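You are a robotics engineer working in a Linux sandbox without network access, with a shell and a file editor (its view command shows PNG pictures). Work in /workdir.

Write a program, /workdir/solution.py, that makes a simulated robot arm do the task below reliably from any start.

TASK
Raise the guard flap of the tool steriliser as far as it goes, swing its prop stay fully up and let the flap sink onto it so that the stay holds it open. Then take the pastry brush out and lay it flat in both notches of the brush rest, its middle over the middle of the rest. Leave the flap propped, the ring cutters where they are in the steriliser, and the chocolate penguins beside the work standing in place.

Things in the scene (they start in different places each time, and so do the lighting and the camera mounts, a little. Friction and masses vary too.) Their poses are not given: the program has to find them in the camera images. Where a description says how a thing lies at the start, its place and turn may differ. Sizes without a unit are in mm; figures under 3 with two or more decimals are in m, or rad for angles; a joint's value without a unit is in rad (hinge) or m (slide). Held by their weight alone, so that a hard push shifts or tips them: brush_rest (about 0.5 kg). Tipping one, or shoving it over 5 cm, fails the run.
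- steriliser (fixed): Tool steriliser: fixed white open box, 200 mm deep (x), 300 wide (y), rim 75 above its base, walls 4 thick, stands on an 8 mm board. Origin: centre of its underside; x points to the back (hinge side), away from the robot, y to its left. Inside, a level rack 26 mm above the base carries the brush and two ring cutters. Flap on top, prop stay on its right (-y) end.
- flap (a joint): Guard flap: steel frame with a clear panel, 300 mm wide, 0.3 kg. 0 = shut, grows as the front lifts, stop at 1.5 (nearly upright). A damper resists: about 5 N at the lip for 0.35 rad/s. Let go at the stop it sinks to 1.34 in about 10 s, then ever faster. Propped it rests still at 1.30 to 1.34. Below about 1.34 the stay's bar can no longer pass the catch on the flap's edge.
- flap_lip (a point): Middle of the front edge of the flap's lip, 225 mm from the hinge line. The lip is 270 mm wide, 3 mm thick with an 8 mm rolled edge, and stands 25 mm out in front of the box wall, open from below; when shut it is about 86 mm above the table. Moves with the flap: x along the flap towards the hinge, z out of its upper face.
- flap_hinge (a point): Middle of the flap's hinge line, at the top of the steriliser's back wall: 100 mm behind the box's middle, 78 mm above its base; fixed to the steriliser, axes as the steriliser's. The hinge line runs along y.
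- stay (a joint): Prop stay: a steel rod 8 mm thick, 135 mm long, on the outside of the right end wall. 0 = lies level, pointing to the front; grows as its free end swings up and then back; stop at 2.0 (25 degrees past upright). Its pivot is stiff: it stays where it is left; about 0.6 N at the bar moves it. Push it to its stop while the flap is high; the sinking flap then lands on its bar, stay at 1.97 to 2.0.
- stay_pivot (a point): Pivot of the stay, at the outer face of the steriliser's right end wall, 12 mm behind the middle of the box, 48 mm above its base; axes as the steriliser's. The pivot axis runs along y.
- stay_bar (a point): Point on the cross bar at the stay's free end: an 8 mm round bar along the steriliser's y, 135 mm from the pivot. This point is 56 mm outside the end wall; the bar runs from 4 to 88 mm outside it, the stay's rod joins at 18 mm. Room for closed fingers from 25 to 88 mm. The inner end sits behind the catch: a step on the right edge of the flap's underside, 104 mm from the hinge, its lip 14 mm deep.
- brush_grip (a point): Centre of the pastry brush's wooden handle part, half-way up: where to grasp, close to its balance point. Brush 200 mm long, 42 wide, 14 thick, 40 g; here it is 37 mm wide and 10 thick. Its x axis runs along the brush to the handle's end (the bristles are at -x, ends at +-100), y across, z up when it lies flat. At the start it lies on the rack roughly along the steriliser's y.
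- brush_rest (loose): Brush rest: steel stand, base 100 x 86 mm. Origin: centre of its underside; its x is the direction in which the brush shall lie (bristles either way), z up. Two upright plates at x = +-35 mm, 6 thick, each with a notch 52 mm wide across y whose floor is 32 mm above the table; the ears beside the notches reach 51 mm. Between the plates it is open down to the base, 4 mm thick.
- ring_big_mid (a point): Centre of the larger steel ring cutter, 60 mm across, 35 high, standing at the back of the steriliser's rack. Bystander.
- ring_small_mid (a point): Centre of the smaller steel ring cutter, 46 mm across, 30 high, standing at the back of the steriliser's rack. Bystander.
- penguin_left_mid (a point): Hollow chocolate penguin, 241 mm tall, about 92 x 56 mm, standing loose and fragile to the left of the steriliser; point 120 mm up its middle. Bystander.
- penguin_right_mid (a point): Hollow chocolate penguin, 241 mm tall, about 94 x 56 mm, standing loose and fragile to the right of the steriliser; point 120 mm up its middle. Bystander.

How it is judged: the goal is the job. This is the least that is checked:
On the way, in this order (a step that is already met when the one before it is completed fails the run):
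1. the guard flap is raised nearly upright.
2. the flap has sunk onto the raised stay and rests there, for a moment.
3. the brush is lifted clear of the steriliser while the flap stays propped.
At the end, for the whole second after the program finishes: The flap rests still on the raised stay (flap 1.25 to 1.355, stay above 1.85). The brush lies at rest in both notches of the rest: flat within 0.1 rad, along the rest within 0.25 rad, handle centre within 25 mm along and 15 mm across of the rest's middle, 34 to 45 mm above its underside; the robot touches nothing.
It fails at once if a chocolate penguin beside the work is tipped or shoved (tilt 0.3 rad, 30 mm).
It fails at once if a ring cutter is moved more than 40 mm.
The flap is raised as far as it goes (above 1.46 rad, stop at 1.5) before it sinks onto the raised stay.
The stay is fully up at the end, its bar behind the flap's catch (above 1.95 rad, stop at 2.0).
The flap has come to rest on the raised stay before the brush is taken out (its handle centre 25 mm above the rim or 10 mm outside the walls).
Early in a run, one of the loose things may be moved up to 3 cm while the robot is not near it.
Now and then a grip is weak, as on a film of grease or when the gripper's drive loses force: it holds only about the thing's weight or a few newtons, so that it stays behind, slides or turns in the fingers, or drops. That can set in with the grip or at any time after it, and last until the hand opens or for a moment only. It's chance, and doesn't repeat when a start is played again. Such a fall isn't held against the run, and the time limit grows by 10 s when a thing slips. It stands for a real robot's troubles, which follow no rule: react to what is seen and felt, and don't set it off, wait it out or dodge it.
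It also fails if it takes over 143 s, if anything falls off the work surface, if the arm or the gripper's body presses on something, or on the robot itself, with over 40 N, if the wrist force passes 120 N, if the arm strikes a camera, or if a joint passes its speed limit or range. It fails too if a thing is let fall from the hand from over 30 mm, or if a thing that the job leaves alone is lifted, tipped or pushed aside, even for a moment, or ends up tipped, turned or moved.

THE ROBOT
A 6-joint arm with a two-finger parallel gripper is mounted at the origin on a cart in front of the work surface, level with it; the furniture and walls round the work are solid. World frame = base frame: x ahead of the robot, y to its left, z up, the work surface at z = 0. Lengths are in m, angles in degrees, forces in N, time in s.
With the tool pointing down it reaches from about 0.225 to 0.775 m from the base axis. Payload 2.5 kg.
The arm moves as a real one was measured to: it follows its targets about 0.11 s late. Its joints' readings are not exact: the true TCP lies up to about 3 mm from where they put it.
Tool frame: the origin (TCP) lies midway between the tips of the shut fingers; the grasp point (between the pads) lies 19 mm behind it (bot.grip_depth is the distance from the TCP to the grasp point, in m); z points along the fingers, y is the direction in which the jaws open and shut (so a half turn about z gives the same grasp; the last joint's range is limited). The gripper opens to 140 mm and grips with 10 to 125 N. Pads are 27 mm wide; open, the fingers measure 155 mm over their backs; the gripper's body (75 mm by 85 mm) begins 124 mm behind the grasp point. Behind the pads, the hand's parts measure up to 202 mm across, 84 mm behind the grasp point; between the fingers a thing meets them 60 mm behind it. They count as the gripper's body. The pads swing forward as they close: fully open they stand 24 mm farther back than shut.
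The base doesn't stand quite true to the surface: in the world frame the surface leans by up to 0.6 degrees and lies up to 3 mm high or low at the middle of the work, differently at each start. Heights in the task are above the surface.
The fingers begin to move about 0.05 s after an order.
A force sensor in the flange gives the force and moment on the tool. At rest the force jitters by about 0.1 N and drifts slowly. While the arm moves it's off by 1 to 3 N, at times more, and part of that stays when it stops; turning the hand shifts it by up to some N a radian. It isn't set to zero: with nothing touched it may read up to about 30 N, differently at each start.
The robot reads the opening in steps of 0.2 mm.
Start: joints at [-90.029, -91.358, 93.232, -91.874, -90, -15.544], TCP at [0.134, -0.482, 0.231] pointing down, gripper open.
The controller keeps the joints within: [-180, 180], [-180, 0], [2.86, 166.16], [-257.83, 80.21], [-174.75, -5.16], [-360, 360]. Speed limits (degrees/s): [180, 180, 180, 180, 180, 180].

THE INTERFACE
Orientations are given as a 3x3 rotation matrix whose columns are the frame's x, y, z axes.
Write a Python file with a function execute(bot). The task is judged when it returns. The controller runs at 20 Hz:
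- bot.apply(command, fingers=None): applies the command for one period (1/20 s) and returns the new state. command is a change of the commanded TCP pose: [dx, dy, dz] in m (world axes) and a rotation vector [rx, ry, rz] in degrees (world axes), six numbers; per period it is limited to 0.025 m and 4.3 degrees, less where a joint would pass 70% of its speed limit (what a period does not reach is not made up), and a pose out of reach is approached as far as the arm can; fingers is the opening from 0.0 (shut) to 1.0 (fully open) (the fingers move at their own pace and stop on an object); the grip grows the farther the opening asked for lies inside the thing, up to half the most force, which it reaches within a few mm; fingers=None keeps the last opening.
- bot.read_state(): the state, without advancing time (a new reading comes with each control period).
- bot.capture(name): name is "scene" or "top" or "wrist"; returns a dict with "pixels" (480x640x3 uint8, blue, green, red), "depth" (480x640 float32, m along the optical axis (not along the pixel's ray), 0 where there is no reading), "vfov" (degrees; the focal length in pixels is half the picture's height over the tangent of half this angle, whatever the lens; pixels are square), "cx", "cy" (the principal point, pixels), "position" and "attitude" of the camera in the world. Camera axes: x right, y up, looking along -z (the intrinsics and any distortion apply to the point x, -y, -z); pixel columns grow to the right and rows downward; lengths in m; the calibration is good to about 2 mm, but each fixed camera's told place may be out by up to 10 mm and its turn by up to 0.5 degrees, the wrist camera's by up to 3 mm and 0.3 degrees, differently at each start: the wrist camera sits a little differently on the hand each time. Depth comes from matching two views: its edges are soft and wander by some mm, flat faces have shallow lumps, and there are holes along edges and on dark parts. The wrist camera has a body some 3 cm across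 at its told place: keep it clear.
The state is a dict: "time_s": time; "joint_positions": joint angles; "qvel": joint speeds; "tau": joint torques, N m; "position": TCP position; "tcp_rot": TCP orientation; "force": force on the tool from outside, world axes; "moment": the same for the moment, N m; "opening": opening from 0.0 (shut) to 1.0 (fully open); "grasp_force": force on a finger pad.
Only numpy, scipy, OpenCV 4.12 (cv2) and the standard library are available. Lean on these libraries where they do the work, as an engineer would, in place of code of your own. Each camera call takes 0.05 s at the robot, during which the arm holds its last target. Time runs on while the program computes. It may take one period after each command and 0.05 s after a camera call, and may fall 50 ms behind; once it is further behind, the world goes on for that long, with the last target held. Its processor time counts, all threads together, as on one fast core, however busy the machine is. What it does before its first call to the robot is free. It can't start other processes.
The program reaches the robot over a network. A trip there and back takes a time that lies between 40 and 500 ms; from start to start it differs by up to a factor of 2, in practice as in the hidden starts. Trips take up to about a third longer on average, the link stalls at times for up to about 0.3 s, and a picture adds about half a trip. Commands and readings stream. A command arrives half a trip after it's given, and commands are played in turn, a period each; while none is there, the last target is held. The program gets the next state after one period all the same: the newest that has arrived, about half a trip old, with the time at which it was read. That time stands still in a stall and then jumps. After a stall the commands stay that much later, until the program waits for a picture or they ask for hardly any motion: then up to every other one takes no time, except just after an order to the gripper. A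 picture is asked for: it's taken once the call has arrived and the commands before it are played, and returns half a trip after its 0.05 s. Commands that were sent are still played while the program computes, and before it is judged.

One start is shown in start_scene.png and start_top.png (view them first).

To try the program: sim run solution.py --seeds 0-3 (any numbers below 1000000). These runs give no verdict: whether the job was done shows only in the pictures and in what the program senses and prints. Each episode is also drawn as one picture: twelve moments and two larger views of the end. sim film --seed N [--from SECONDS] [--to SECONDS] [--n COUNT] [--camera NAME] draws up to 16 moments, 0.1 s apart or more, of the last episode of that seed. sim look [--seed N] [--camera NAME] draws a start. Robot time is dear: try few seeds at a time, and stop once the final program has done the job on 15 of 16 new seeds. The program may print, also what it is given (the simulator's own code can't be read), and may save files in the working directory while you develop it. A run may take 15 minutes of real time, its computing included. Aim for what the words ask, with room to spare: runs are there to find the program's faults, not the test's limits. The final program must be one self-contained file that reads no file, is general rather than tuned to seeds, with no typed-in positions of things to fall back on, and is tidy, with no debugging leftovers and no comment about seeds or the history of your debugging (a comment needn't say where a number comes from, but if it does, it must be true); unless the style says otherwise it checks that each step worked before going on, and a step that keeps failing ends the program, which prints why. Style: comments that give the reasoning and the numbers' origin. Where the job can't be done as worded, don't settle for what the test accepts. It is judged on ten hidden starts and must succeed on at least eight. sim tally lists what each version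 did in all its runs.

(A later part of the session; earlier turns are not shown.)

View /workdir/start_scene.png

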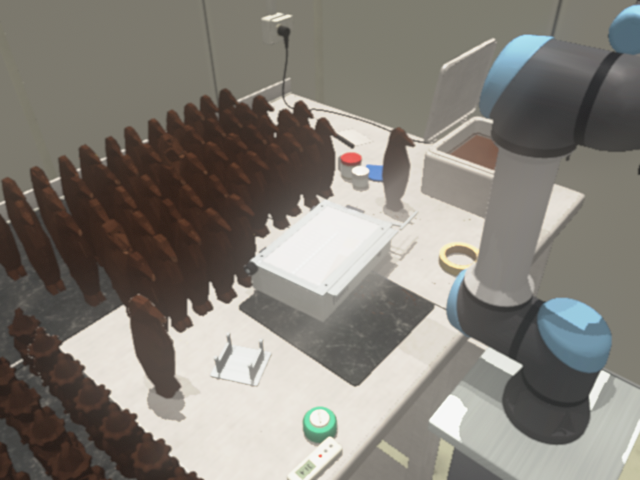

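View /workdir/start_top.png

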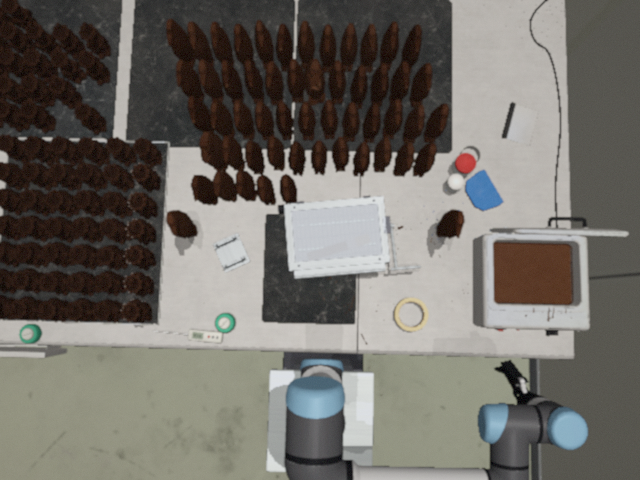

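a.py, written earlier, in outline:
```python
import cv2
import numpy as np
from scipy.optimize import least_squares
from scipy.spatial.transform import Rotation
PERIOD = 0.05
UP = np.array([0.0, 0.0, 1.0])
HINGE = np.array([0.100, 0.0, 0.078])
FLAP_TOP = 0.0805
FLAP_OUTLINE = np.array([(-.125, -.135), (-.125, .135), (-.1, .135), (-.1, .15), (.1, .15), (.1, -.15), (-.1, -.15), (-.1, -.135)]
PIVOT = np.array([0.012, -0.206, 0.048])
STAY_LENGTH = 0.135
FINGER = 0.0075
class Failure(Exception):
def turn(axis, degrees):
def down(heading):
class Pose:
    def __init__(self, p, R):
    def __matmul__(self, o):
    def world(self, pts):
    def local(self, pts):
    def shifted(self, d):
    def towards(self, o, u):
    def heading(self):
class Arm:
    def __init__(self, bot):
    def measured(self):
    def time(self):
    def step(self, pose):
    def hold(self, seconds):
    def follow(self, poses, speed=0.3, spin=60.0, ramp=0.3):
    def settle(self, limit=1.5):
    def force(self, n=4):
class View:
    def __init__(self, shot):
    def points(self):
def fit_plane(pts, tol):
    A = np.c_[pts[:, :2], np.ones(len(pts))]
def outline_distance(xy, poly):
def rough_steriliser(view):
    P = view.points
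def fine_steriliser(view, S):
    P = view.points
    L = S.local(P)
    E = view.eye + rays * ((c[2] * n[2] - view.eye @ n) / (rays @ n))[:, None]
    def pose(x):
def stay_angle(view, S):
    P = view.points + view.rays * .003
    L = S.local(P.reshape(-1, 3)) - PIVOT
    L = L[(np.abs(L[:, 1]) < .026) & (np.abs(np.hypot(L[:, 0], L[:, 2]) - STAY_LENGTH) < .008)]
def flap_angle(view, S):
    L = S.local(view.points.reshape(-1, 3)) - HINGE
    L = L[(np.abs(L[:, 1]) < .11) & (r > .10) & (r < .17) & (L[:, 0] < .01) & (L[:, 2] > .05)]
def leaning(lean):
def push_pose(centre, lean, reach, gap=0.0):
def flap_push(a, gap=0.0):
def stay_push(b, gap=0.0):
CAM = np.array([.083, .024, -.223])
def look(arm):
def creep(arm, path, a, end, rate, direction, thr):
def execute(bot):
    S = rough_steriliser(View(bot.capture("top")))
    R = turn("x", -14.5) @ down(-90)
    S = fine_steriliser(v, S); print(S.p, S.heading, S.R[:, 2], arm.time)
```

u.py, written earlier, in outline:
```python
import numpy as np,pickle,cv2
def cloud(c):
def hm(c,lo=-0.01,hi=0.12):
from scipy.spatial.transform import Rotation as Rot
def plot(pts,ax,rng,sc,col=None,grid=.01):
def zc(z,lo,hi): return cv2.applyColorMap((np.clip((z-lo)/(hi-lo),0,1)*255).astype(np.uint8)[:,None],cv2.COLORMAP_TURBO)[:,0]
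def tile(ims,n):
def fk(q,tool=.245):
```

```bash
cd /workdir; cat > solution.py <<'E'
"""Prop the steriliser's flap on its stay, then move the pastry brush to its rest.

The flap and the stay are pushed with the back of the shut fingers, so they need no grip, and
both stops are found by force. The brush is gripped from above, carried low, and looked at after
every step; wherever it ends up after a slip, it is found and picked up again.

Lengths are in m, hinge angles in rad, hand angles in degrees. Sizes are those of the task's
description unless they are marked as measured (in the wrist camera's depth pictures).
"""
from collections import deque
from itertools import product

import cv2
import numpy as np
from scipy.ndimage import minimum_filter, uniform_filter1d
from scipy.optimize import least_squares
from scipy.spatial import cKDTree
from scipy.spatial.transform import Rotation

PERIOD = 0.05
LAST_START = 122.0       # s; one more pick and place would not fit into the 143 s after this
SAFE_HEIGHT = 0.28       # the finger tips pass 4 cm over a penguin
UP = np.array([0.0, 0.0, 1.0])

# The hand, in the tool frame.
STROKE = 0.140
FINGER = 0.0075          # thickness of one finger tip (measured)
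CAMERA = np.array([0.083, 0.024, -0.223])    # as told by the robot; it tilts 14.5 deg to the TCP

# The steriliser, in its own frame.
HINGE = np.array([0.100, 0.0, 0.078])
FLAP_TOP = 0.0805        # the shut panel's upper face (measured)
FLAP_OUTLINE = np.array([(-0.125, -0.135), (-0.125, 0.135), (-0.1, 0.135), (-0.1, 0.15),
                         (0.1, 0.15), (0.1, -0.15), (-0.1, -0.15), (-0.1, -0.135)])
FLAP_STOP = 1.5
PIVOT = np.array([0.012, -0.206, 0.048])     # the stay's axis, level with the bar's free part
STAY_LENGTH = 0.135
ROD = 0.004              # radius of the stay's bar and of the lip's rolled edge

# The brush's frame sits on the handle's upper face, half-way along, x towards the handle's end.
BRUSH_HALF = 0.100
GRIP_DEPTH = 0.009       # the tips cover most of the 10 mm handle and stay 3 mm over the rack
LAID_HEIGHT = 0.044      # notch floor (32) + from the ferrule's underside to the handle's top (12)
EARS = np.array(list(product((-0.035, 0.035), (-0.031, 0.031))))     # on the rest (y measured)


class Failure(Exception):
    """A step did not work."""


class Blocked(Failure):
    """The hand met something where it expected free room."""


class Dropped(Failure):
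    """The brush is no longer between the fingers."""


# ---------------------------------------------------------------- geometry

def turn(axis, degrees):
    return Rotation.from_euler(axis, degrees, degrees=True).as_matrix()


def down(heading):
    """The hand pointing straight down, with its camera side towards the heading."""
    return turn("z", heading) @ np.diag([1.0, -1.0, -1.0])


def wrap(degrees, period=360.0):
    return (degrees + period / 2) % period - period / 2


def frame(x, z):
    """The rotation with the given z axis whose x axis is nearest to x."""
    z = z / np.linalg.norm(z)
    x = x - z * (x @ z)
    x = x / np.linalg.norm(x)
    return np.c_[x, np.cross(z, x), z]


def angle_between(a, b):
    return np.degrees(np.arccos(np.clip((np.trace(a.T @ b) - 1) / 2, -1, 1)))


class Pose:
    def __init__(self, p, R=np.eye(3)):
        self.p, self.R = np.array(p, float), np.array(R, float)

    def __matmul__(self, other):
        return Pose(self.world(other.p), self.R @ other.R)

    def inverse(self):
        return Pose(-self.p @ self.R, self.R.T)

    def world(self, points):
        return np.asarray(points) @ self.R.T + self.p

    def local(self, points):
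        return (np.asarray(points) - self.p) @ self.R

    def shifted(self, offset):
        return Pose(self.p + offset, self.R)

    def backed(self, distance):
        """A hand pose drawn back along its fingers."""
        return self.shifted(-distance * self.R[:, 2])

    def towards(self, other, share):
        spin = Rotation.from_matrix(other.R @ self.R.T).as_rotvec()
        return Pose(self.p + share * (other.p - self.p),
                    Rotation.from_rotvec(share * spin).as_matrix() @ self.R)

    @property
    def heading(self):
        return np.degrees(np.arctan2(self.R[1, 0], self.R[0, 0]))


def resample(poses, stride, spin):
    """Evenly spaced poses through the given ones, at most stride (m) and spin (degrees) apart."""
    steps = [max(np.linalg.norm(b.p - a.p) / stride, angle_between(a.R, b.R) / spin, 1e-6)
             for a, b in zip(poses, poses[1:])]
    knots = np.r_[0, np.cumsum(steps)]
    places = np.interp(np.linspace(0, knots[-1], int(knots[-1]) + 2), knots, range(len(poses)))
    starts = np.minimum(places.astype(int), len(poses) - 2)
    return [poses[i].towards(poses[i + 1], at - i) for i, at in zip(starts, places)]


def fit_plane(points, tolerance):
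    """The nearly level plane that most of the points lie on, as a pose with z along its normal."""
    terms = np.c_[points[:, :2], np.ones(len(points))]
    plane = np.array([0.0, 0.0, np.median(points[:, 2])])
    for width in (4 * tolerance, 2 * tolerance, tolerance):
        near = np.abs(points[:, 2] - terms @ plane) < width
        plane = np.linalg.lstsq(terms[near], points[near, 2], rcond=None)[0]
    return Pose([0, 0, plane[2]], frame(np.array([1.0, 0, 0]), np.r_[-plane[:2], 1]))


def height_map(points, cell):
    """The highest point of every cell (nan where there is none), and the first cell's place."""
    corner = points[:, :2].min(0)
    index = np.round((points[:, :2] - corner) / cell).astype(int)
    heights = np.full(index.max(0) + 1, np.nan, np.float32)
    np.fmax.at(heights, tuple(index.T), points[:, 2])
    return heights, corner


def box_points(low, high, spacing=0.004):
    axes = [np.linspace(a, b, int((b - a) / spacing) + 1) for a, b in zip(low, high)]
    return np.stack(np.meshgrid(*axes), -1).reshape(-1, 3)


# ---------------------------------------------------------------- the arm

class Arm:
    """Streams smooth targets and watches the force and the grip while they are played."""

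    def __init__(self, bot):
        self.bot = bot
        self.state = bot.read_state()
        self.target = self.measured
        self.fingers = None
        self.carrying = False
        self.forces = deque([self.state["force"]], 12)
        self.trail = deque([self.target], 25)

    @property
    def measured(self):
        return Pose(self.state["position"], self.state["tcp_rot"])

    @property
    def time(self):
        return self.state["time_s"]

    @property
    def gap(self):
        return self.state["opening"] * STROKE

    def jolt(self):
        """The change of force over the last half second: the sensor has no zero, and drifts."""
        return self.forces[-1] - np.median(list(self.forces)[:5], axis=0)

    def step(self, pose):
        spin = Rotation.from_matrix(pose.R @ self.target.R.T).as_rotvec(degrees=True)
        self.state = self.bot.apply(np.r_[pose.p - self.target.p, spin], self.fingers)
        self.target, self.fingers = pose, None
        self.forces.append(self.state["force"])
        self.trail.append(pose)

    def hold(self, seconds):
        for _ in range(round(seconds / PERIOD)):
            self.step(self.target)

    def follow(self, poses, speed=0.3, limit=25.0, ramp=0.3):
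        """Run through the poses. A jolt over limit (N) makes the hand retrace its last second."""
        dense = resample([self.target, *poses], speed * PERIOD, 60 * PERIOD)
        # A running mean over the ramp time rounds the start, the corners and the end.
        width = round(ramp / PERIOD) // 2 * 2 + 1
        rows = np.array([np.r_[pose.p, pose.R.ravel()] for pose in dense])
        rows = np.pad(rows, ((width // 2, width // 2), (0, 0)), "edge")
        for row in uniform_filter1d(rows, width, axis=0, mode="nearest")[1:]:
            R = row[3:].reshape(3, 3)
            self.step(Pose(row[:3], frame(R[:, 0], R[:, 2])))
            if np.linalg.norm(self.jolt()) > limit:
                for pose in list(self.trail)[::-1]:
                    self.step(pose)
                raise Blocked("the hand ran into something")
            if self.carrying and self.gap < 0.008:
                raise Dropped("the brush slipped out of the fingers")

    def settle(self):
        """Wait until the readings, up to a second behind the commands, show the target."""
        goal = self.target
        for _ in range(2):
            for _ in range(40):
                self.step(goal)
                if (np.linalg.norm(self.state["position"] - goal.p) < 0.0005
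                        and angle_between(self.state["tcp_rot"], goal.R) < 0.2
                        and np.abs(self.state["qvel"]).max() < 0.5):
                    return
            # The controller does not make up what it had to clip, so send the remainder.
            self.target = self.measured
            self.follow([goal], 0.1)
        raise Failure("the arm does not reach its target")

    def creep(self, poses, speed, threshold):
        """Move slowly until something pushes back; returns the TCP's place then, or None.

        Hard contacts rise by about 25 N/mm (measured) and are felt up to a second late, so only
        a few mm/s keep them gentle. The target is left at the point of contact.
        """
        way = poses[-1].p - self.target.p
        way /= np.linalg.norm(way)
        dense = resample([self.target, *poses], speed * PERIOD, 1.0)
        for pose in dense + dense[-1:] * 14:
            self.step(pose)
            if self.jolt() @ way < -threshold:
                self.step(Pose(self.state["position"], pose.R))
                return self.target.p
        return None

    def set_gap(self, gap):
        """Order the fingers and wait until they have got there or stopped on something."""
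        self.fingers = gap / STROKE
        seen = deque([], 6)
        start = self.time
        for _ in range(60):
            self.step(self.target)
            seen.append((self.time, self.gap))
            stopped = (self.time > start + 0.9 and self.time > seen[0][0] + 0.2
                       and abs(self.gap - seen[0][1]) < 0.0003)
            if stopped or abs(self.gap - gap) < 0.001:
                return


# ---------------------------------------------------------------- seeing

class View:
    """A picture with a world point for every pixel (nan where there is no depth)."""

    def __init__(self, shot, offset=0.0):
        self.pixels = shot["pixels"]
        self.eye = np.asarray(shot["position"]) + offset
        focal = 240 / np.tan(np.radians(shot["vfov"]) / 2)
        row, column = np.mgrid[:480, :640]
        self.rays = np.dstack([(column - shot["cx"]) / focal, (shot["cy"] - row) / focal,
                               -np.ones(row.shape)]) @ np.asarray(shot["attitude"]).T
        depth = np.where(shot["depth"] > 0, shot["depth"], cv2.medianBlur(shot["depth"], 3))
        self.points = self.eye + self.rays * np.where(depth > 0, depth, np.nan)[..., None]
        # At an edge the depth runs smoothly from near to far, giving points in mid-air.
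        self.solid = morph(depth, cv2.MORPH_GRADIENT, 3) < 0.03 * depth

    def on_plane(self, mask, plane):
        """Where the masked pixels' rays meet a pose's xy plane: sharper than depth at edges."""
        rays, normal = self.rays[mask], plane.R[:, 2]
        return self.eye + rays * ((plane.p - self.eye) @ normal / (rays @ normal))[:, None]

    def without_hand(self, hand):
        """The mask of the pixels that have depth and are well clear of the gripper."""
        local = hand.local(self.points)
        own = (local[..., 2] < 0.005) & (np.abs(local[..., 0]) < 0.05)
        own &= np.abs(local[..., 1]) < 0.09
        return np.isfinite(local[..., 0]) & (morph(own, cv2.MORPH_DILATE, 13) == 0)


def morph(image, operation, size):
    image = image.astype(np.uint8) if image.dtype == bool else image
    return cv2.morphologyEx(image, operation, np.ones((size, size), np.uint8))


def blobs(mask, least):
    """The masks of the connected patches with at least so many pixels, the largest first."""
    _, labels, stats, _ = cv2.connectedComponentsWithStats(mask.astype(np.uint8))
    order = 1 + np.argsort(-stats[1:, cv2.CC_STAT_AREA])
    return [labels == i for i in order if stats[i, cv2.CC_STAT_AREA] >= least]


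def within_reach(points):
    return (points[..., 0] > 0.22) & (np.hypot(points[..., 0], points[..., 1]) < 0.85)


def find_table(points):
    return fit_plane(points[within_reach(points) & (np.abs(points[:, 2]) < 0.025)][::5], 0.003)


def rough_steriliser(view):
    """The shut flap as seen from above: a plateau of 225 x 300 mm, its lip towards the robot."""
    level = (np.abs(view.points[..., 2] - 0.088) < 0.025) & within_reach(view.points)
    for patch in blobs(morph(morph(level, cv2.MORPH_CLOSE, 3), cv2.MORPH_OPEN, 11), 2000):
        points = view.points[patch & level]
        middle, sides, angle = cv2.minAreaRect(points[:, :2].astype(np.float32))
        if np.abs(np.sort(sides) - (0.225, 0.300)).max() < 0.04:
            R = turn("z", wrap(angle + 90 * (sides[0] > sides[1]), 180))
            return Pose(np.r_[middle, np.median(points[:, 2]) - FLAP_TOP] + 0.0125 * R[:, 0], R)
    raise Failure("the steriliser is not to be seen from above")


def fine_steriliser(view, rough):
    """Fit the flap's plane, then its outline, in a wrist picture of the shut flap."""
    x, y, z = np.moveaxis(rough.local(view.points), -1, 0)
    middle = (np.abs(x) < 0.07) & (np.abs(y) < 0.11) & (np.abs(z - FLAP_TOP) < 0.03)
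    plane = fit_plane(view.points[middle][::5], 0.002)
    height = plane.local(view.points)[..., 2]
    flap = (np.abs(height) < 0.012) & (np.abs(x) < 0.17) & (np.abs(y) < 0.19)
    flap = morph(morph(flap, cv2.MORPH_CLOSE, 3), cv2.MORPH_OPEN, 15)     # wipes out the stay
    # True edges drop to the table. The back half is left out: it has the catch and the hinges.
    edge = (flap > morph(flap, cv2.MORPH_ERODE, 3)) & (x < 0)
    edge = view.on_plane(edge & (morph(height < -0.04, cv2.MORPH_DILATE, 7) > 0), plane)
    sides = np.roll(FLAP_OUTLINE, -1, 0) - FLAP_OUTLINE

    def pose(guess):
        return plane @ Pose([*guess[:2], -FLAP_TOP], turn("z", guess[2]))

    def misfit(guess):
        offsets = pose(guess).local(edge)[:, None, :2] - FLAP_OUTLINE
        along = np.clip((offsets * sides).sum(-1) / (sides * sides).sum(-1), 0, 1)
        return np.linalg.norm(offsets - along[..., None] * sides, axis=-1).min(1)

    guess = np.r_[plane.local(rough.p)[:2], rough.heading]
    for scale in (0.01, 0.001):
        guess = least_squares(misfit, guess, loss="cauchy", f_scale=scale, x_scale=[1, 1, 300]).x
    if np.sum(misfit(guess) < 0.002) < 200:
        raise Failure("the flap's outline does not fit the picture")
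    return pose(guess)


def commonest(angles, spread):
    """The mask of the angles that lie round the most frequent one."""
    counts, edges = np.histogram(angles, np.arange(-0.2, 2.3, 0.02))
    return np.abs(angles - edges[counts.argmax()] - 0.01) < spread


def see_flap(view, box):
    """The flap's angle, and how far behind the expected hinge its plane passes.

    The slope of the plane gives the angle free of the camera's offset; the gap at the hinge
    is then that offset. The third value, the bearing from the hinge, has the least noise.
    """
    x, y, z = (box.local(view.points[view.solid]) - HINGE).T
    radius, bearing = np.hypot(x, z), np.arctan2(z, -x)
    panel = (np.abs(y) < 0.11) & (radius > 0.04) & (radius < 0.18) & (z > -0.005) & (x < 0.01)
    radius, bearing = radius[panel], bearing[panel]
    near = commonest(bearing, 0.1)
    if near.sum() < 300:
        raise Failure("the flap is not to be seen")
    middle = np.median(bearing[near])
    slope, gap = np.polyfit(radius[near], radius[near] * np.sin(bearing[near] - middle), 1)
    return middle + slope, gap + 0.002, middle      # the panel's face is 2 mm off the hinge


def see_stay(view, box):
    """The stay's angle, from the points on the circle of its bar."""
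    # The visible surface lies about 3 mm before the bar's axis.
    x, y, z = (box.local(view.points + 0.003 * view.rays).reshape(-1, 3) - PIVOT).T
    bar = (np.abs(y) < 0.026) & (np.abs(np.hypot(x, z) - STAY_LENGTH) < 0.008) & (z > -0.015)
    angles = np.arctan2(z[bar], -x[bar])
    near = commonest(angles, 0.06)
    if near.sum() < 40:
        raise Failure("the stay's bar is not to be seen")
    return np.median(angles[near])


def rough_rest(points, table):
    """The best match for two thin parallel plates, 70 mm apart, on free table."""
    cell = 0.004
    heights, corner = height_map(table.local(points), cell)
    heights = morph(np.nan_to_num(heights), cv2.MORPH_CLOSE, 2)
    heights[morph(heights > 0.065, cv2.MORPH_DILATE, 5) > 0] = 0      # too tall to be the rest
    heights = cv2.GaussianBlur(np.pad(np.clip(heights, 0, 0.035), 15), (0, 0), 1)
    grid = np.moveaxis(np.mgrid[-15:16, -15:16], 0, -1) * cell
    matches = []
    for heading in range(-90, 90, 8):
        x, y = np.moveaxis(grid @ turn("z", heading)[:2, :2], -1, 0)
        plates = (np.abs(np.abs(x) - 0.035) < 0.004) & (np.abs(y) < 0.036)
        plates = cv2.GaussianBlur(plates.astype(np.float32), (0, 0), 1)
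        # Correlation with a floor under the contrast, so that noise on bare table scores low.
        score = cv2.matchTemplate(heights, plates, cv2.TM_CCOEFF_NORMED)
        score[cv2.matchTemplate(heights, plates / plates.sum(), cv2.TM_CCORR) < 0.006] = 0
        matches.append((score.max(), heading, np.unravel_index(score.argmax(), score.shape)))
    score, heading, index = max(matches)
    if score < 0.45:
        raise Failure("the brush rest is not to be seen")
    return table @ Pose(np.r_[corner + cell * np.array(index), 0], turn("z", heading))


def fine_rest(points, table, rough):
    """Fit the tops of the rest's four ears; None unless all four are where they belong."""
    local = rough.local(points)
    height = table.local(points)[:, 2]
    tops = points[(np.hypot(*local[:, :2].T) < 0.065) & (height > 0.043) & (height < 0.058)]
    if len(tops) < 12:
        return None

    def pose(guess):
        return table @ Pose([*guess[:2], 0], turn("z", guess[2]))

    def offsets(guess):
        seen = pose(guess).local(tops)[:, :2]
        ear = np.linalg.norm(seen[:, None] - EARS, axis=-1).argmin(1)
        return seen - EARS[ear], ear

    def misfit(guess):
        # Each ear counts the same, however many pixels it has.
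        offset, ear = offsets(guess)
        return (offset * np.sqrt(len(ear) / 4 / np.bincount(ear)[ear])[:, None]).ravel()

    guess = np.r_[table.local(rough.p)[:2], rough.heading]
    guess = least_squares(misfit, guess, loss="soft_l1", f_scale=0.004, x_scale=[1, 1, 1000]).x
    offset, ear = offsets(guess)
    hits = np.bincount(ear[np.linalg.norm(offset, axis=1) < 0.006], minlength=4)
    return pose(guess) if hits.min() >= 3 and hits.sum() > 0.7 * len(ear) else None


def brush_colour(view):
    """The pixels coloured like the wood (hue 33, measured) or the bristles (hue 46)."""
    image = cv2.GaussianBlur(view.pixels, (0, 0), 1).astype(np.float32) / 255
    bright = image[::8, ::8].reshape(-1, 3)
    bright = bright[bright.min(1) >= np.percentile(bright.min(1), 60)]      # table and steriliser
    white = np.median(bright / bright.mean(1, keepdims=True), axis=0)
    hue, saturation, value = cv2.split(cv2.cvtColor(image / white, cv2.COLOR_BGR2HSV))
    mask = (hue > 24) & (hue < 58) & (saturation > 0.14) & (value > 0.15)
    return morph(mask, cv2.MORPH_OPEN, 5) > 0


def see_brush(view):
    """The lying brush's pose (None if it is not in the picture), and whether both ends showed."""
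    coloured = brush_colour(view) & np.isfinite(view.points[..., 0])
    inner = (morph(coloured, cv2.MORPH_ERODE, 5) > 0) & view.solid
    partial = None
    for patch in blobs(coloured, 300)[:8]:
        face = view.points[patch & inner]
        if len(face) < 100:
            continue
        axes = np.linalg.eigh(np.cov(face.T))[1]
        wood = Pose(face.mean(0), frame(axes[:, 2], axes[:, 0] * np.sign(axes[2, 0])))
        outline = wood.local(view.on_plane(patch & view.solid, wood))
        middle, sides, angle = cv2.minAreaRect(outline[:, :2].astype(np.float32))
        # The handle is a flat strip, 27 mm wide as measured and 37 as described.
        if not (0.015 < min(sides) < 0.045 and 0.055 < max(sides) < 0.15
                and wood.local(face)[:, 2].std() < 0.002 and wood.p[2] > -0.01):
            continue
        wood = wood @ Pose([*middle, 0], turn("z", angle + 90 * (sides[0] < sides[1])))
        x, y, z = wood.local(view.points[coloured]).T
        ends = np.percentile(x[(np.abs(x) < 0.17) & (np.abs(y) < 0.012) & (np.abs(z) < 0.007)],
                             [0.3, 99.7])
        if abs(np.ptp(ends) - 2 * BRUSH_HALF) < 0.02:
            return wood @ Pose([ends.mean(), 0, 0], turn("z", 180 * (ends.mean() > 0))), True
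        partial = partial or wood
    return partial, False


def see_held_brush(view, hand):
    """The held brush's pose in the tool frame, from the half of it that faces the camera.

    The pads leave it free only to slide between them and to pitch about the jaws' axis.
    """
    x, y, z = hand.local(view.points[brush_colour(view) & view.solid]).T
    held = (np.abs(y) < 0.010) & (x > 0.016) & (np.hypot(x, z) < 0.15) & (z < 0.015 + 0.8 * x)
    if held.sum() < 150:
        raise Dropped("the brush is not to be seen in the hand")
    x, z = x[held], z[held]
    slope, level = np.polyfit(x, z, 1)
    along = np.array([1, 0, slope]) / np.hypot(1, slope)
    end = np.percentile(x, 99.7)
    return Pose(np.array([end, 0, level + slope * end]) - BRUSH_HALF * along, frame(along, -UP))


# ---------------------------------------------------------------- keeping clear

def hand_balls(gap, held=None):
    """Balls (x, y, z, radius) that fill the hand at this opening (measured), and the brush."""
    inner = gap / 2
    balls = [(*CAMERA, 0.025)] + [(0, 0, -h, 0.048) for h in (0.19, 0.22, 0.25, 0.29)]
    for side in (-1, 1):
        balls += [(x, side * (inner + 0.004), -h, 0.004)
                  for x in (-0.0095, 0, 0.0095) for h in np.arange(0.004, 0.07, 0.009)]
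        balls += [(0, side * (inner + 0.007), -h, 0.006) for h in np.arange(0.036, 0.08, 0.01)]
        balls += [(0, side * y, -h, 0.014)
                  for y, h in np.linspace((inner + 0.018, 0.085), (0.05, 0.165), 8)]
    if held is not None:
        balls += [(*held.world([x, y, -0.005]), 0.008)
                  for x in np.linspace(-0.094, 0.094, 17) for y in (-0.009, 0.009)]
    return np.array(balls)


def columns(points):
    """Points seen from above, with walls hung below their edges: a view shows no undersides."""
    cell = 0.004
    heights, corner = height_map(points, cell)
    foot = minimum_filter(np.nan_to_num(heights), 3)
    layers = [points[:0]]
    for drop in np.arange(0, np.nanmax(heights), 0.008):
        index = np.argwhere(heights - drop >= np.minimum(foot, heights))
        layers.append(np.c_[corner + cell * index, heights[tuple(index.T)] - drop])
    return np.vstack(layers)


def steriliser_points(box, flap):
    """Its four walls, and the flap at the given angle."""
    walls = [box_points((x, -0.15, 0), (x, 0.15, 0.075)) for x in (-0.096, 0.096)]
    walls += [box_points((-0.1, y, 0), (0.1, y, 0.075)) for y in (-0.146, 0.146)]
    panel = Pose(HINGE, turn("y", np.degrees(flap)))
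    return box.world(np.vstack(
        walls + [panel.world(box_points((-0.225, -0.15, -0.004), (0, 0.15, -0.004)))]))


def clearances(obstacles, poses, balls):
    """For each hand pose, the free distance to the nearest obstacle point (up to about 4 cm)."""
    centres = np.array([pose.world(balls[:, :3]) for pose in poses])
    return (obstacles.query(centres, distance_upper_bound=0.09)[0] - balls[:, 3]).min(1).clip(
        max=0.04)


def routes(start, goal, swing):
    """Ways from start to goal, turning by swing degrees: straight or bowed, low ones first."""
    unswung = Pose(goal.p, turn("z", -swing) @ goal.R)
    bearings = [np.arctan2(pose.p[1], pose.p[0]) for pose in (start, goal)]
    low = max(start.p[2], goal.p[2])
    for height in sorted({low, max(low, SAFE_HEIGHT)}):
        first, last = [pose.backed((pose.p[2] - height) / pose.R[2, 2]) for pose in (start, goal)]
        vias = [((first.p + last.p) / 2, 0.5)]
        # Bows on the robot's side, which keep a dropped brush well inside the table's edge.
        for radius, share in product((0.43, 0.37), (0.35, 0.7, 1.0)):
            bearing = bearings[0] + share * (bearings[1] - bearings[0])
            vias.append(([radius * np.cos(bearing), radius * np.sin(bearing), height], share))
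        for via, share in vias:
            corners = [((first.p + via) / 2, share / 2), (via, share),
                       ((last.p + via) / 2, (1 + share) / 2)]
            middle = [Pose(p, turn("z", swing * u) @ start.towards(unswung, u).R)
                      for p, u in corners]
            yield [start, first, *middle, last, goal], height - low


# ---------------------------------------------------------------- pushing

def push_pose(centre, lean, reach):
    """The hand, leaning back by lean, with the back of a finger against a rod's centre line.

    The tip passes the rod by reach, which must stay under about 27 mm: a rib starts there. The
    jaws' axis lies in the plane of the swing, so the hand is narrow beside the flap's edge.
    """
    R = turn("y", -lean) @ down(-90)
    return Pose(centre + R @ [0, ROD + FINGER, reach], R)


def flap_push(angle):
    """The hand pose that holds the flap at an angle, in the steriliser's frame.

    A lean of 35 degrees gets under the lip and keeps the wrist away from the arm's base. The
    finger is drawn back as it rises, so that friction helps to lift; else it wedges itself.
    """
    outward = np.array([-np.cos(angle), 0, np.sin(angle)])
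    normal = np.array([np.sin(angle), 0, np.cos(angle)])
    edge = HINGE + [0, -0.04, 0] + (0.225 - ROD) * outward
    pose = push_pose(edge, 35, np.interp(angle, [-0.05, 0.55], [0.023, 0.013]))
    # Once the flap is steeper than the finger, the tip's corner bears on the 3 mm lip instead.
    corner = pose.world([0, -FINGER, 0])
    return pose.shifted(-normal * max(0, (corner - HINGE) @ normal + 0.0015))


def stay_push(angle):
    """The same for the stay's bar; the hand comes upright as the bar goes over the top."""
    bar = PIVOT + STAY_LENGTH * np.array([-np.cos(angle), 0, np.sin(angle)])
    return push_pose(bar, np.interp(angle, [0.8, 1.9], [40, 0]),
                     np.interp(angle, [-0.1, 0.6, 1.3], [0.023, 0.013, 0.017]))


# ---------------------------------------------------------------- the job

class Job:
    def __init__(self, bot):
        self.bot = bot
        self.arm = Arm(bot)
        self.camera_error = 0.0     # of the wrist camera, along the jaws' axis
        self.top_error = None       # of the top camera, in the world
        self.box = None
        self.rest = None
        self.fixed = None           # obstacle points other than the rest and the brush
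        self.obstacles = None

    def say(self, text):
        print(f"{self.arm.time:5.1f} s  {text}")

    def look(self):
        self.arm.settle()
        return View(self.bot.capture("wrist"), -self.camera_error * self.arm.target.R[:, 1])

    def sweep(self, push, start, end):
        return [self.box @ push(angle) for angle in np.linspace(start, end, 30)]

    # ---- flap and stay

    def survey_steriliser(self):
        """Find the steriliser, roughly from above, then closely; returns the stay's angle."""
        arm = self.arm
        rough = rough_steriliser(View(self.bot.capture("top")))
        # The camera looks straight down, the hand turned as for pushing so that errors cancel.
        R = turn("x", -14.5) @ down(-90)
        over = rough @ Pose(np.array([-0.03, -0.03, 0.47]) - R @ CAMERA, R)
        # Rise first, then swing round the base, in front of everything that stands on the table.
        risen = arm.target.shifted(0.08 * UP)
        halfway = (risen.p + over.p)[:2]
        arm.fingers = 0.0
        arm.follow([risen, Pose([*halfway * 0.43 / np.linalg.norm(halfway), 0.32], risen.R), over])
        view = self.look()
        # The shut tips lie at y = 0, so where they show is the camera's sideways error.
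        x, y, z = arm.target.local(view.points.reshape(-1, 3)).T
        tips = (x > 0.006) & (x < 0.02) & (np.abs(y) < 0.02) & (z > -0.03) & (z < -0.01)
        if tips.sum() > 50:
            self.camera_error = np.percentile(y[tips], [2, 98]).mean()
            view = self.look()
        self.box = fine_steriliser(view, rough)
        self.top_error = rough.p - self.box.p
        return see_stay(view, self.box)

    def raise_flap(self, angle):
        """Lift the flap from an angle to its stop; returns how far off the stop was along x."""
        arm = self.arm
        under = self.box @ flap_push(angle - 0.05)      # 11 mm below the lip, along its arc
        before = under.backed(0.05)
        arm.follow([before.shifted(0.06 * UP), before])
        arm.follow([under], 0.08)
        # 0.07 m/s is the 0.35 rad/s at which the damper takes 5 N.
        arm.follow(self.sweep(flap_push, angle - 0.05, 1.465), 0.07, limit=35)
        arm.hold(0.4)
        stop = arm.creep(self.sweep(flap_push, 1.465, 1.56), 0.003, 4.0)
        if stop is None:
            raise Failure("the flap's stop was not felt")
        error = (self.box.local(stop) - flap_push(FLAP_STOP).p)[0]
        self.say(f"flap at its stop, felt {1000 * error:+.1f} mm from where it was expected")
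        return error

    def raise_stay(self, angle, error):
        """Swing the stay to its stop, in about 6 of the 10 s that the sinking flap allows."""
        arm = self.arm

        def push(at):
            # The flap's stop tells where the stay's is, so the slow search can be short.
            return stay_push(at).shifted([error * np.clip(at - 0.9, 0, 1), 0, 0])

        under = push(angle - 0.09)                      # 12 mm below the bar, along its arc
        before = under.backed(0.04)
        above = Pose([before.p[0] - 0.005, PIVOT[1], max(0.16, before.p[2] + 0.02)], before.R)
        off_flap = arm.target.shifted(self.box.R @ [-0.06, -0.02, 0])
        arm.follow([off_flap, self.box @ above, self.box @ before], 0.35, limit=np.inf)
        arm.follow([self.box @ under], 0.12, ramp=0.2)
        arm.follow(self.sweep(push, angle - 0.09, 1.94), 0.16, limit=35)
        stop = arm.creep(self.sweep(push, 1.94, 2.07), 0.0045, 4.5)
        if stop is None:
            raise Failure("the stay's stop was not felt")
        error = (self.box.local(stop) - push(2.0).p)[0]
        self.say(f"stay at its stop, felt {1000 * error:+.1f} mm from where it was expected")

    def watch_flap(self):
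        """Draw back out of the flap's swing and watch until it stands still.

        Returns the angles of flap and stay, and the last picture.
        """
        arm = self.arm
        away = arm.target.shifted(self.box.R @ [-0.04, 0, 0])
        post = self.box @ Pose([-0.13, -0.06, 0.24], turn("y", -30) @ down(0))
        arm.follow([away, Pose([*away.p[:2], post.p[2]], away.R), post], 0.25, limit=np.inf)
        last = np.inf
        for _ in range(20):
            view = self.look()
            flap, offset, bearing = see_flap(view, self.box)
            # Even on the bar it may slide on into the catch, at about 0.002 rad/s (measured).
            if abs(bearing - last) < 0.001:
                box = self.box @ Pose([offset * (flap > 1), 0, 0])
                return flap, see_stay(view, box), view
            last = bearing
            arm.hold(0.7)
        raise Failure("the flap does not come to rest")

    def prop_flap(self):
        """Returns the propped flap's angle and a picture of the open steriliser."""
        flap, stay = 0.0, self.survey_steriliser()
        for _ in range(3):
            stops_felt = False
            try:
                self.raise_stay(stay, self.raise_flap(flap))
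                stops_felt = True
            except Failure as trouble:
                self.say(trouble)
                self.arm.follow([self.arm.target.backed(0.04)], 0.1, limit=np.inf)
            flap, stay, view = self.watch_flap()
            self.say(f"flap rests at {flap:.3f}, stay at {stay:.3f}")
            # Propped is 1.30 to 1.34 and 1.97 to 2.0; the rest is room for the camera's error.
            if stops_felt and 1.27 < flap < 1.36 and stay > 1.95:
                return flap, view
        raise Failure("the flap could not be propped")

    # ---- getting about

    def note_obstacles(self, points, table):
        """Add what stands on the table, except the steriliser, the rest and the robot."""
        height = table.local(points)[:, 2]
        x, y, _ = self.box.local(points).T
        keep = within_reach(points) & (height > 0.02) & (height < 0.26)
        keep &= (np.abs(x) > 0.115) | (np.abs(y) > 0.165)
        keep &= (np.hypot(*self.rest.local(points)[:, :2].T) > 0.065) | (height > 0.065)
        keep &= np.linalg.norm(points - self.arm.target.p, axis=1) > 0.05
        self.fixed = np.vstack([self.fixed, columns(points[keep])])
        plates = [box_points((x, -0.036, 0), (x, 0.036, 0.051)) for x in (-0.035, 0.035)]
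        self.obstacles = cKDTree(np.vstack([self.fixed, self.rest.world(np.vstack(plates))]))

    def swing_to(self, goal):
        """The turn to a pose's heading: the short way, unless that winds up the last joint."""
        swing = wrap(goal.heading - self.arm.target.heading)
        joint = self.arm.state["joint_positions"][5] - swing
        return swing + 360 * np.sign(joint) * (abs(joint) > 260)

    def travel(self, goal, gap, held=None):
        """Go by the shortest route that leaves room round the hand; with the brush, stay low."""
        balls = hand_balls(gap, held)
        best = (np.inf, None)
        for route, rise in routes(self.arm.target, goal, self.swing_to(goal)):
            cost = sum(np.linalg.norm(b.p - a.p) for a, b in zip(route, route[1:]))
            cost += 3 * rise * (held is not None)
            if cost < best[0]:
                room = clearances(self.obstacles, resample(route, 0.015, 8), balls)
                cost += 200 * np.sum(np.maximum(0.035 - room, 0) ** 2)
                if room.min() > 0.003 and cost < best[0]:
                    best = (cost, route)
        if best[1] is None:
            raise Failure("there is no free way for the hand")
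        self.arm.follow(best[1][1:], 0.3 if held is None else 0.2)

    def look_over(self, thing):
        """A picture from above the penguins, along the thing, with all of it clear of the hand."""
        outward = np.degrees(np.arctan2(thing.p[1], thing.p[0]))
        R = down(outward + wrap(thing.heading - outward, 180))
        self.arm.fingers = 0.3
        self.travel(Pose(np.r_[thing.p[:2], SAFE_HEIGHT] - 0.06 * R[:, 0], R), 0.3 * STROKE)
        return self.look()

    def measure_rest(self, view, brush=None):
        """Update the rest's pose from a picture taken over it; returns the points and table."""
        points = view.points[view.without_hand(self.arm.target)]
        table = find_table(points)
        if brush is not None:
            x, y, z = brush.local(points).T
            points = points[(np.abs(x) > 0.11) | (np.abs(y) > 0.02) | (np.abs(z) > 0.02)]
        near = points[np.hypot(*self.rest.local(points)[:, :2].T) < 0.13]
        rest = fine_rest(near, table, self.rest) or fine_rest(near, table, rough_rest(near, table))
        if rest is None:
            raise Failure("the ears of the brush rest are not to be seen")
        self.rest = rest
        return points, table

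    def survey_table(self, flap):
        """Find the rest and the obstacles. It is done late, as things may be moved early on."""
        top = View(self.bot.capture("top"), -self.top_error)
        points = top.points[within_reach(top.points) & (top.points[..., 2] > -0.03)]
        table = find_table(points)
        self.rest = rough_rest(points, table)
        self.fixed = steriliser_points(self.box, flap)
        self.note_obstacles(top.points[top.solid], table)
        for tries_left in (1, 0):
            try:
                self.note_obstacles(*self.measure_rest(self.look_over(self.rest)))
                break
            except Failure:
                if not tries_left:
                    raise
        self.say(f"rest at {self.rest.p.round(3)}, heading {self.rest.heading:.0f}")

    # ---- the brush

    def find_brush(self, places):
        """Look over the likely places in turn; returns the brush's pose and the picture."""
        for place in places:
            for _ in range(2):
                view = self.look_over(place)
                place, whole = see_brush(view)
                if whole:
                    return place, view
                if place is None:
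                    break
        raise Failure("the brush is not to be found")

    def plan_grasp(self, brush, view):
        """The hand pose and opening, nearest the brush's middle, that leave the fingers room."""
        points = view.points[view.without_hand(self.arm.target) & view.solid]
        x, y, z = brush.local(points).T
        # Whatever stands higher than the tips will go, other than the brush itself.
        beside = (np.hypot(x, y) < 0.12) & (z > 0.002 - GRIP_DEPTH)
        beside &= (np.abs(y) > 0.019) | (z > 0.008)
        obstacles = cKDTree(np.vstack([self.fixed, points[beside]]))
        # A brush that lies about level is taken from straight above; else follow it up to 30 deg.
        level = Pose(brush.p, turn("z", brush.heading))
        tilt = angle_between(level.R, brush.R)
        aim = level if tilt < 8 else level.towards(brush, min(1, 30 / tilt))
        options = []
        for flip, shift, gap in product((0, 180), (0, 0.012, -0.012, 0.025), (0.062, 0.046)):
            hand = Pose(brush.world([shift, 0, -GRIP_DEPTH]), aim.R @ down(flip))
            way = [hand.backed(distance) for distance in np.linspace(0, 0.08, 9)]
            room = clearances(obstacles, way, hand_balls(gap)).min()
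            # Best are a wide opening, the middle, and the camera over the plain wooden end.
            merit = min(room, 0.01) + 0.1 * gap - 0.25 * abs(shift) - 0.003 * (flip > 0)
            options.append((merit, room, hand, gap))
        _, room, hand, gap = max(options, key=lambda option: option[0])
        if room < 0.001:
            raise Failure("there is no room for the fingers beside the brush")
        return hand, gap

    def pick(self, brush, view, plan):
        """Grip the brush and lift it; returns its pose in the hand."""
        arm = self.arm
        hand, gap = plan
        arm.fingers = gap / STROKE
        self.travel(hand.backed(0.08), gap)
        view = self.look()
        closer, whole = see_brush(view)
        if whole:
            hand, gap = self.plan_grasp(closer, view)
            arm.fingers = gap / STROKE
            self.travel(hand.backed(0.07), gap)
        arm.follow([hand.backed(0.012)], 0.08, limit=10)
        arm.follow([hand], 0.02, limit=10)
        arm.set_gap(0.0)
        self.say(f"gripped {1000 * arm.gap:.1f} mm with {arm.state['grasp_force']:.0f} N")
        if not 0.018 < arm.gap < 0.045:
            raise Failure("the fingers did not close on the handle")
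        arm.carrying = True
        # 0.13 puts the brush more than 3 cm over the steriliser's rim.
        arm.follow([hand.backed(0.02)], 0.05)
        arm.follow([Pose([*arm.target.p[:2], max(0.13, hand.p[2] + 0.05)], hand.R)], 0.12)
        return see_held_brush(self.look(), arm.target)

    def laying(self, held, flip, roll):
        """The hand poses of the way into the notches: hovering, over the ears, and laid."""
        # Slips are made up for as far as the hand can lean and the pads fit between the plates.
        pitch = np.degrees(np.arctan2(held.R[2, 0], held.R[0, 0]))
        droop = pitch - np.clip(pitch, -30, 30)
        offset = held.local([0, 0, 0])[0]
        lift = 0.015 * np.sin(np.radians(abs(roll))) + 0.1 * np.sin(np.radians(abs(droop)))
        brush = Pose([np.clip(offset, -0.012, 0.012) - offset, 0, LAID_HEIGHT + lift],
                     turn("x", roll) @ turn("y", droop))
        laid = self.rest @ Pose([0, 0, 0], turn("z", flip)) @ brush @ held.inverse()
        over = laid.shifted(0.025 * UP)
        return over.backed(0.06), over, laid

    def plan_laying(self, held, gap):
        """Choose which way round, and how far to lean the hand away from a penguin close by."""
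        obstacles = cKDTree(self.fixed)
        options = []
        for flip, roll in product((0, 180), (0, 4, -4, 8, -8, 12, -12)):
            hover, over, laid = self.laying(held, flip, roll)
            way = resample([hover.backed(0.15), over, laid], 0.012, 10)
            room = clearances(obstacles, way, hand_balls(gap, held)).min()
            merit = min(room, 0.025) - 0.0007 * abs(roll) - 1e-5 * abs(self.swing_to(hover))
            options.append((merit, room, flip, roll))
        _, room, flip, roll = max(options)
        self.say(f"laying with a lean of {roll} deg and {1000 * room:.0f} mm of room")
        if room < 0.003:
            raise Failure("there is no room for the hand at the rest")
        return flip, roll

    def lay(self, held):
        """Carry the brush to the rest, set it down by touch, let go and draw back."""
        arm = self.arm
        gap = arm.gap + 0.014
        choice = self.plan_laying(held, gap)
        self.travel(self.laying(held, *choice)[0], arm.gap, held)
        held = see_held_brush(self.look(), arm.target)      # it may have slid on the way
        hover, over, laid = self.laying(held, *choice)
        arm.follow([hover, over], 0.1, limit=10)
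        arm.follow([laid.shifted(0.004 * UP)], 0.015, limit=6)
        touch = arm.creep([laid.shifted(-0.004 * UP)], 0.002, 2.5)
        self.say("let go without feeling the notches" if touch is None else
                 f"notches felt {1000 * (touch - laid.p)[2]:+.1f} mm from where expected")
        arm.carrying = False
        arm.set_gap(gap)
        arm.follow([over], 0.06)
        arm.follow([hover], 0.15)

    def let_go(self):
        """After trouble: set a brush that is still held down where it is, and get clear."""
        arm = self.arm
        holding = arm.carrying and arm.gap > 0.008
        arm.carrying = False
        if holding:
            arm.creep([Pose([*arm.target.p[:2], 0.0], arm.target.R)], 0.012, 3.0)
        arm.set_gap(0.046)
        arm.follow([arm.target.backed(max(0, 0.13 - arm.target.p[2]))], 0.08, limit=np.inf)

    def lies_in_rest(self, brush, view):
        if np.linalg.norm(self.rest.local(brush.p)[:2]) > 0.05:
            return False
        try:
            self.measure_rest(view, brush)
        except Failure as trouble:
            self.say(f"{trouble}; going by its earlier place")
        along, across, height = self.rest.local(brush.p)
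        skew = wrap(brush.heading - self.rest.heading, 180)
        tilt = np.degrees(np.arccos(min(1, brush.R[:, 2] @ self.rest.R[:, 2])))
        self.say(f"brush lies {1000 * along:+.0f} mm along, {1000 * across:+.0f} across, "
                 f"top at {1000 * height:.0f}, skew {skew:+.1f} deg, tilt {tilt:.1f} deg")
        # Inside the task's bounds by about the error of the measurement.
        return (abs(along) < 0.015 and abs(across) < 0.013 and abs(height - LAID_HEIGHT) < 0.005
                and abs(skew) < 12 and tilt < 5)

    def move_brush(self, brush, plan):
        arm = self.arm
        rack = self.box @ Pose([-0.045, 0, 0], turn("z", 90))
        view = None
        for _ in range(6):
            if plan is None:
                brush, view = self.find_brush([brush, rack, self.rest])
                if self.lies_in_rest(brush, view):
                    return
                plan = self.plan_grasp(brush, view)
            if arm.time > LAST_START:
                break
            try:
                self.lay(self.pick(brush, view, plan))
                brush = self.rest
            except Failure as trouble:
                self.say(trouble)
                brush = arm.measured
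                self.let_go()
            plan = None
        raise Failure("the brush could not be laid in the rest")

    def run(self):
        flap, view = self.prop_flap()
        brush, whole = see_brush(view)
        self.fixed = steriliser_points(self.box, flap)
        plan = self.plan_grasp(brush, view) if whole else None
        self.survey_table(flap)
        self.move_brush(brush or self.box @ Pose([-0.045, 0, 0], turn("z", 90)), plan)


def execute(bot):
    job = Job(bot)
    try:
        job.run()
        job.say("done: the flap is propped and the brush lies in its rest")
    except Failure as trouble:
        job.say(f"giving up: {trouble}")
E
cat > t.py <<'E'
from u import *
import solution as s,time
for f in ('d/r_38383.pk','d/r_35663.pk'):
 L,Sh=pickle.load(open(f,'rb'))
 t=time.time();top=s.View(Sh[0]);print('view',time.time()-t)
 S=s.fine_steriliser(s.View(Sh[1]),s.rough_steriliser(top));print(S.p,S.heading,s.see_stay(s.View(Sh[1]),S))
 for i in(2,3,4,6,7,10):
  v=s.View(Sh[i]);t=time.time();b,w=s.see_brush(v);print(s.see_flap(v,S),w,b and (S.local(b.p),b.heading,b.R[:,2]),time.time()-t)
 for k in (0,8):
  top=s.View(Sh[k]);t=time.time()
  P=top.points[s.within_reach(top.points)&(top.points[...,2]>-.03)];T=s.find_table(P);r=s.rough_rest(P,T);print(r.p,r.heading,time.time()-t)
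 D=pickle.load(open(f.replace('r_','p1_'),'rb'))
 for k in('w3','w4'):
  v=s.View(D[k]);P=v.points[v.without_hand(s.Pose(D[k]['s']['position'],D[k]['s']['tcp_rot']))];T=s.find_table(P);N=P[np.hypot(*r.local(P)[:,:2].T)<.13]
  r2=s.rough_rest(N,T);r3=s.fine_rest(N,T,r2);print(r2.p,r2.heading,r3 and (r3.p,r3.heading))
E
python3 t.py
```

```text
view 0.05744004249572754
[0.5746 0.029  0.008 ] 7.727869440511319 0.5764083267714696
(np.float64(1.3823629648376363), np.float64(-0.004993303381455152), np.float64(1.3155691406288132)) True (array([-0.0512, -0.0068,  0.0362]), np.float64(99.87366188248768), array([-0.0115,  0.0075,  0.9999])) 0.04922986030578613
(np.float64(1.3411754227213428), np.float64(-0.005019563536660294), np.float64(1.278524537306084)) True (array([-0.0511, -0.0066,  0.0362]), np.float64(99.92552715405397), array([-0.0138,  0.0079,  0.9999])) 0.03989601135253906
(np.float64(1.32858372177024), np.float64(-0.0050490801926654245), np.float64(1.2672212546912573)) True (array([-0.051 , -0.0065,  0.0362]), np.float64(99.89168315726705), array([-0.004 ,  0.0085,  1.    ])) 0.04838395118713379
(np.float64(1.3199255730645), np.float64(-0.004898615387794681), np.float64(1.2607254633997131)) True (array([-0.051 , -0.007 ,  0.0361]), np.float64(99.89620442232588), array([-0.0093,  0.0072,  0.9999])) 0.04393291473388672
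(np.float64(1.3022699512953355), np.float64(-0.0005710896757114069), np.float64(1.2783690532285186)) True (array([-0.0455, -0.0054,  0.0374]), np.float64(100.49579209128022), array([-0.0042,  0.0066,  1.    ])) 0.04041242599487305
(np.float64(1.2946773924205184), np.float64(-0.00025423047469018455), np.float64(1.2536940658900908)) True (array([-0.0459, -0.005 ,  0.0373]), np.float64(100.33586202689717), array([-0.007 ,  0.0067,  1.    ])) 0.038941144943237305
[0.492  0.4017 0.0031] 46.001491684449775 0.0945286750793457
[0.5198 0.3854 0.0024] 46.001455154758766 0.09172224998474121
[0.5259 0.3757 0.0011] 45.99990449595759 (array([0.5175, 0.3731, 0.0011]), np.float64(43.43220493525577))
[0.522  0.3748 0.001 ] 46.00013273810213 (array([0.517 , 0.3699, 0.001 ]), np.float64(43.393709750633164))
view 0.0502009391784668
[ 0.5589 -0.0375  0.0048] -6.552520504960849 0.06386426052416563
(np.float64(1.3287567944084056), np.float64(-0.0001409099116357524), np.float64(1.3078544190670542)) True (array([-0.0432,  0.0072,  0.0364]), np.float64(80.22940958042254), array([-0.0113,  0.007 ,  0.9999])) 0.05011916160583496
(np.float64(1.3291819214740839), np.float64(-0.0002314977360022923), np.float64(1.307674651905867)) True (array([-0.0432,  0.0071,  0.0364]), np.float64(80.22625215290388), array([-0.0139,  0.0077,  0.9999])) 0.04280734062194824
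(np.float64(1.329215337483667), np.float64(-0.00022505076530945347), np.float64(1.3074631867002113)) True (array([-0.0432,  0.0067,  0.0363]), np.float64(80.22754196946889), array([-0.0084,  0.0067,  0.9999])) 0.04359579086303711
(np.float64(1.328281694791313), np.float64(-0.00016115880549604595), np.float64(1.307120128964928)) True (array([-0.0432,  0.0073,  0.0364]), np.float64(80.21342779487205), array([-0.012 ,  0.0086,  0.9999])) 0.04799509048461914
(np.float64(1.3286743592765473), np.float64(0.0013408010582752162), np.float64(1.321878483478103)) True (array([-0.0419,  0.0125,  0.0378]), np.float64(80.02302674311021), array([-0.0052,  0.0061,  1.    ])) 0.04232597351074219
(np.float64(1.3220526542599997), np.float64(0.001788559268488857), np.float64(1.3176945510676734)) True (array([-0.0418,  0.0119,  0.038 ]), np.float64(80.13774891146545), array([-0.0142,  0.0056,  0.9999])) 0.03859448432922363
[0.5359 0.4064 0.012 ] 29.997232419128387 0.09149742126464844
[0.5479 0.4216 0.0128] 29.996895211648464 0.0940093994140625
[0.539  0.4177 0.0003] 30.000582773990146 (array([0.5341, 0.411 , 0.0003]), np.float64(30.198454237350187))
[0.5461 0.4113 0.0011] 29.998379463758898 (array([0.538 , 0.4106, 0.001 ]), np.float64(28.7088152314283))
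```

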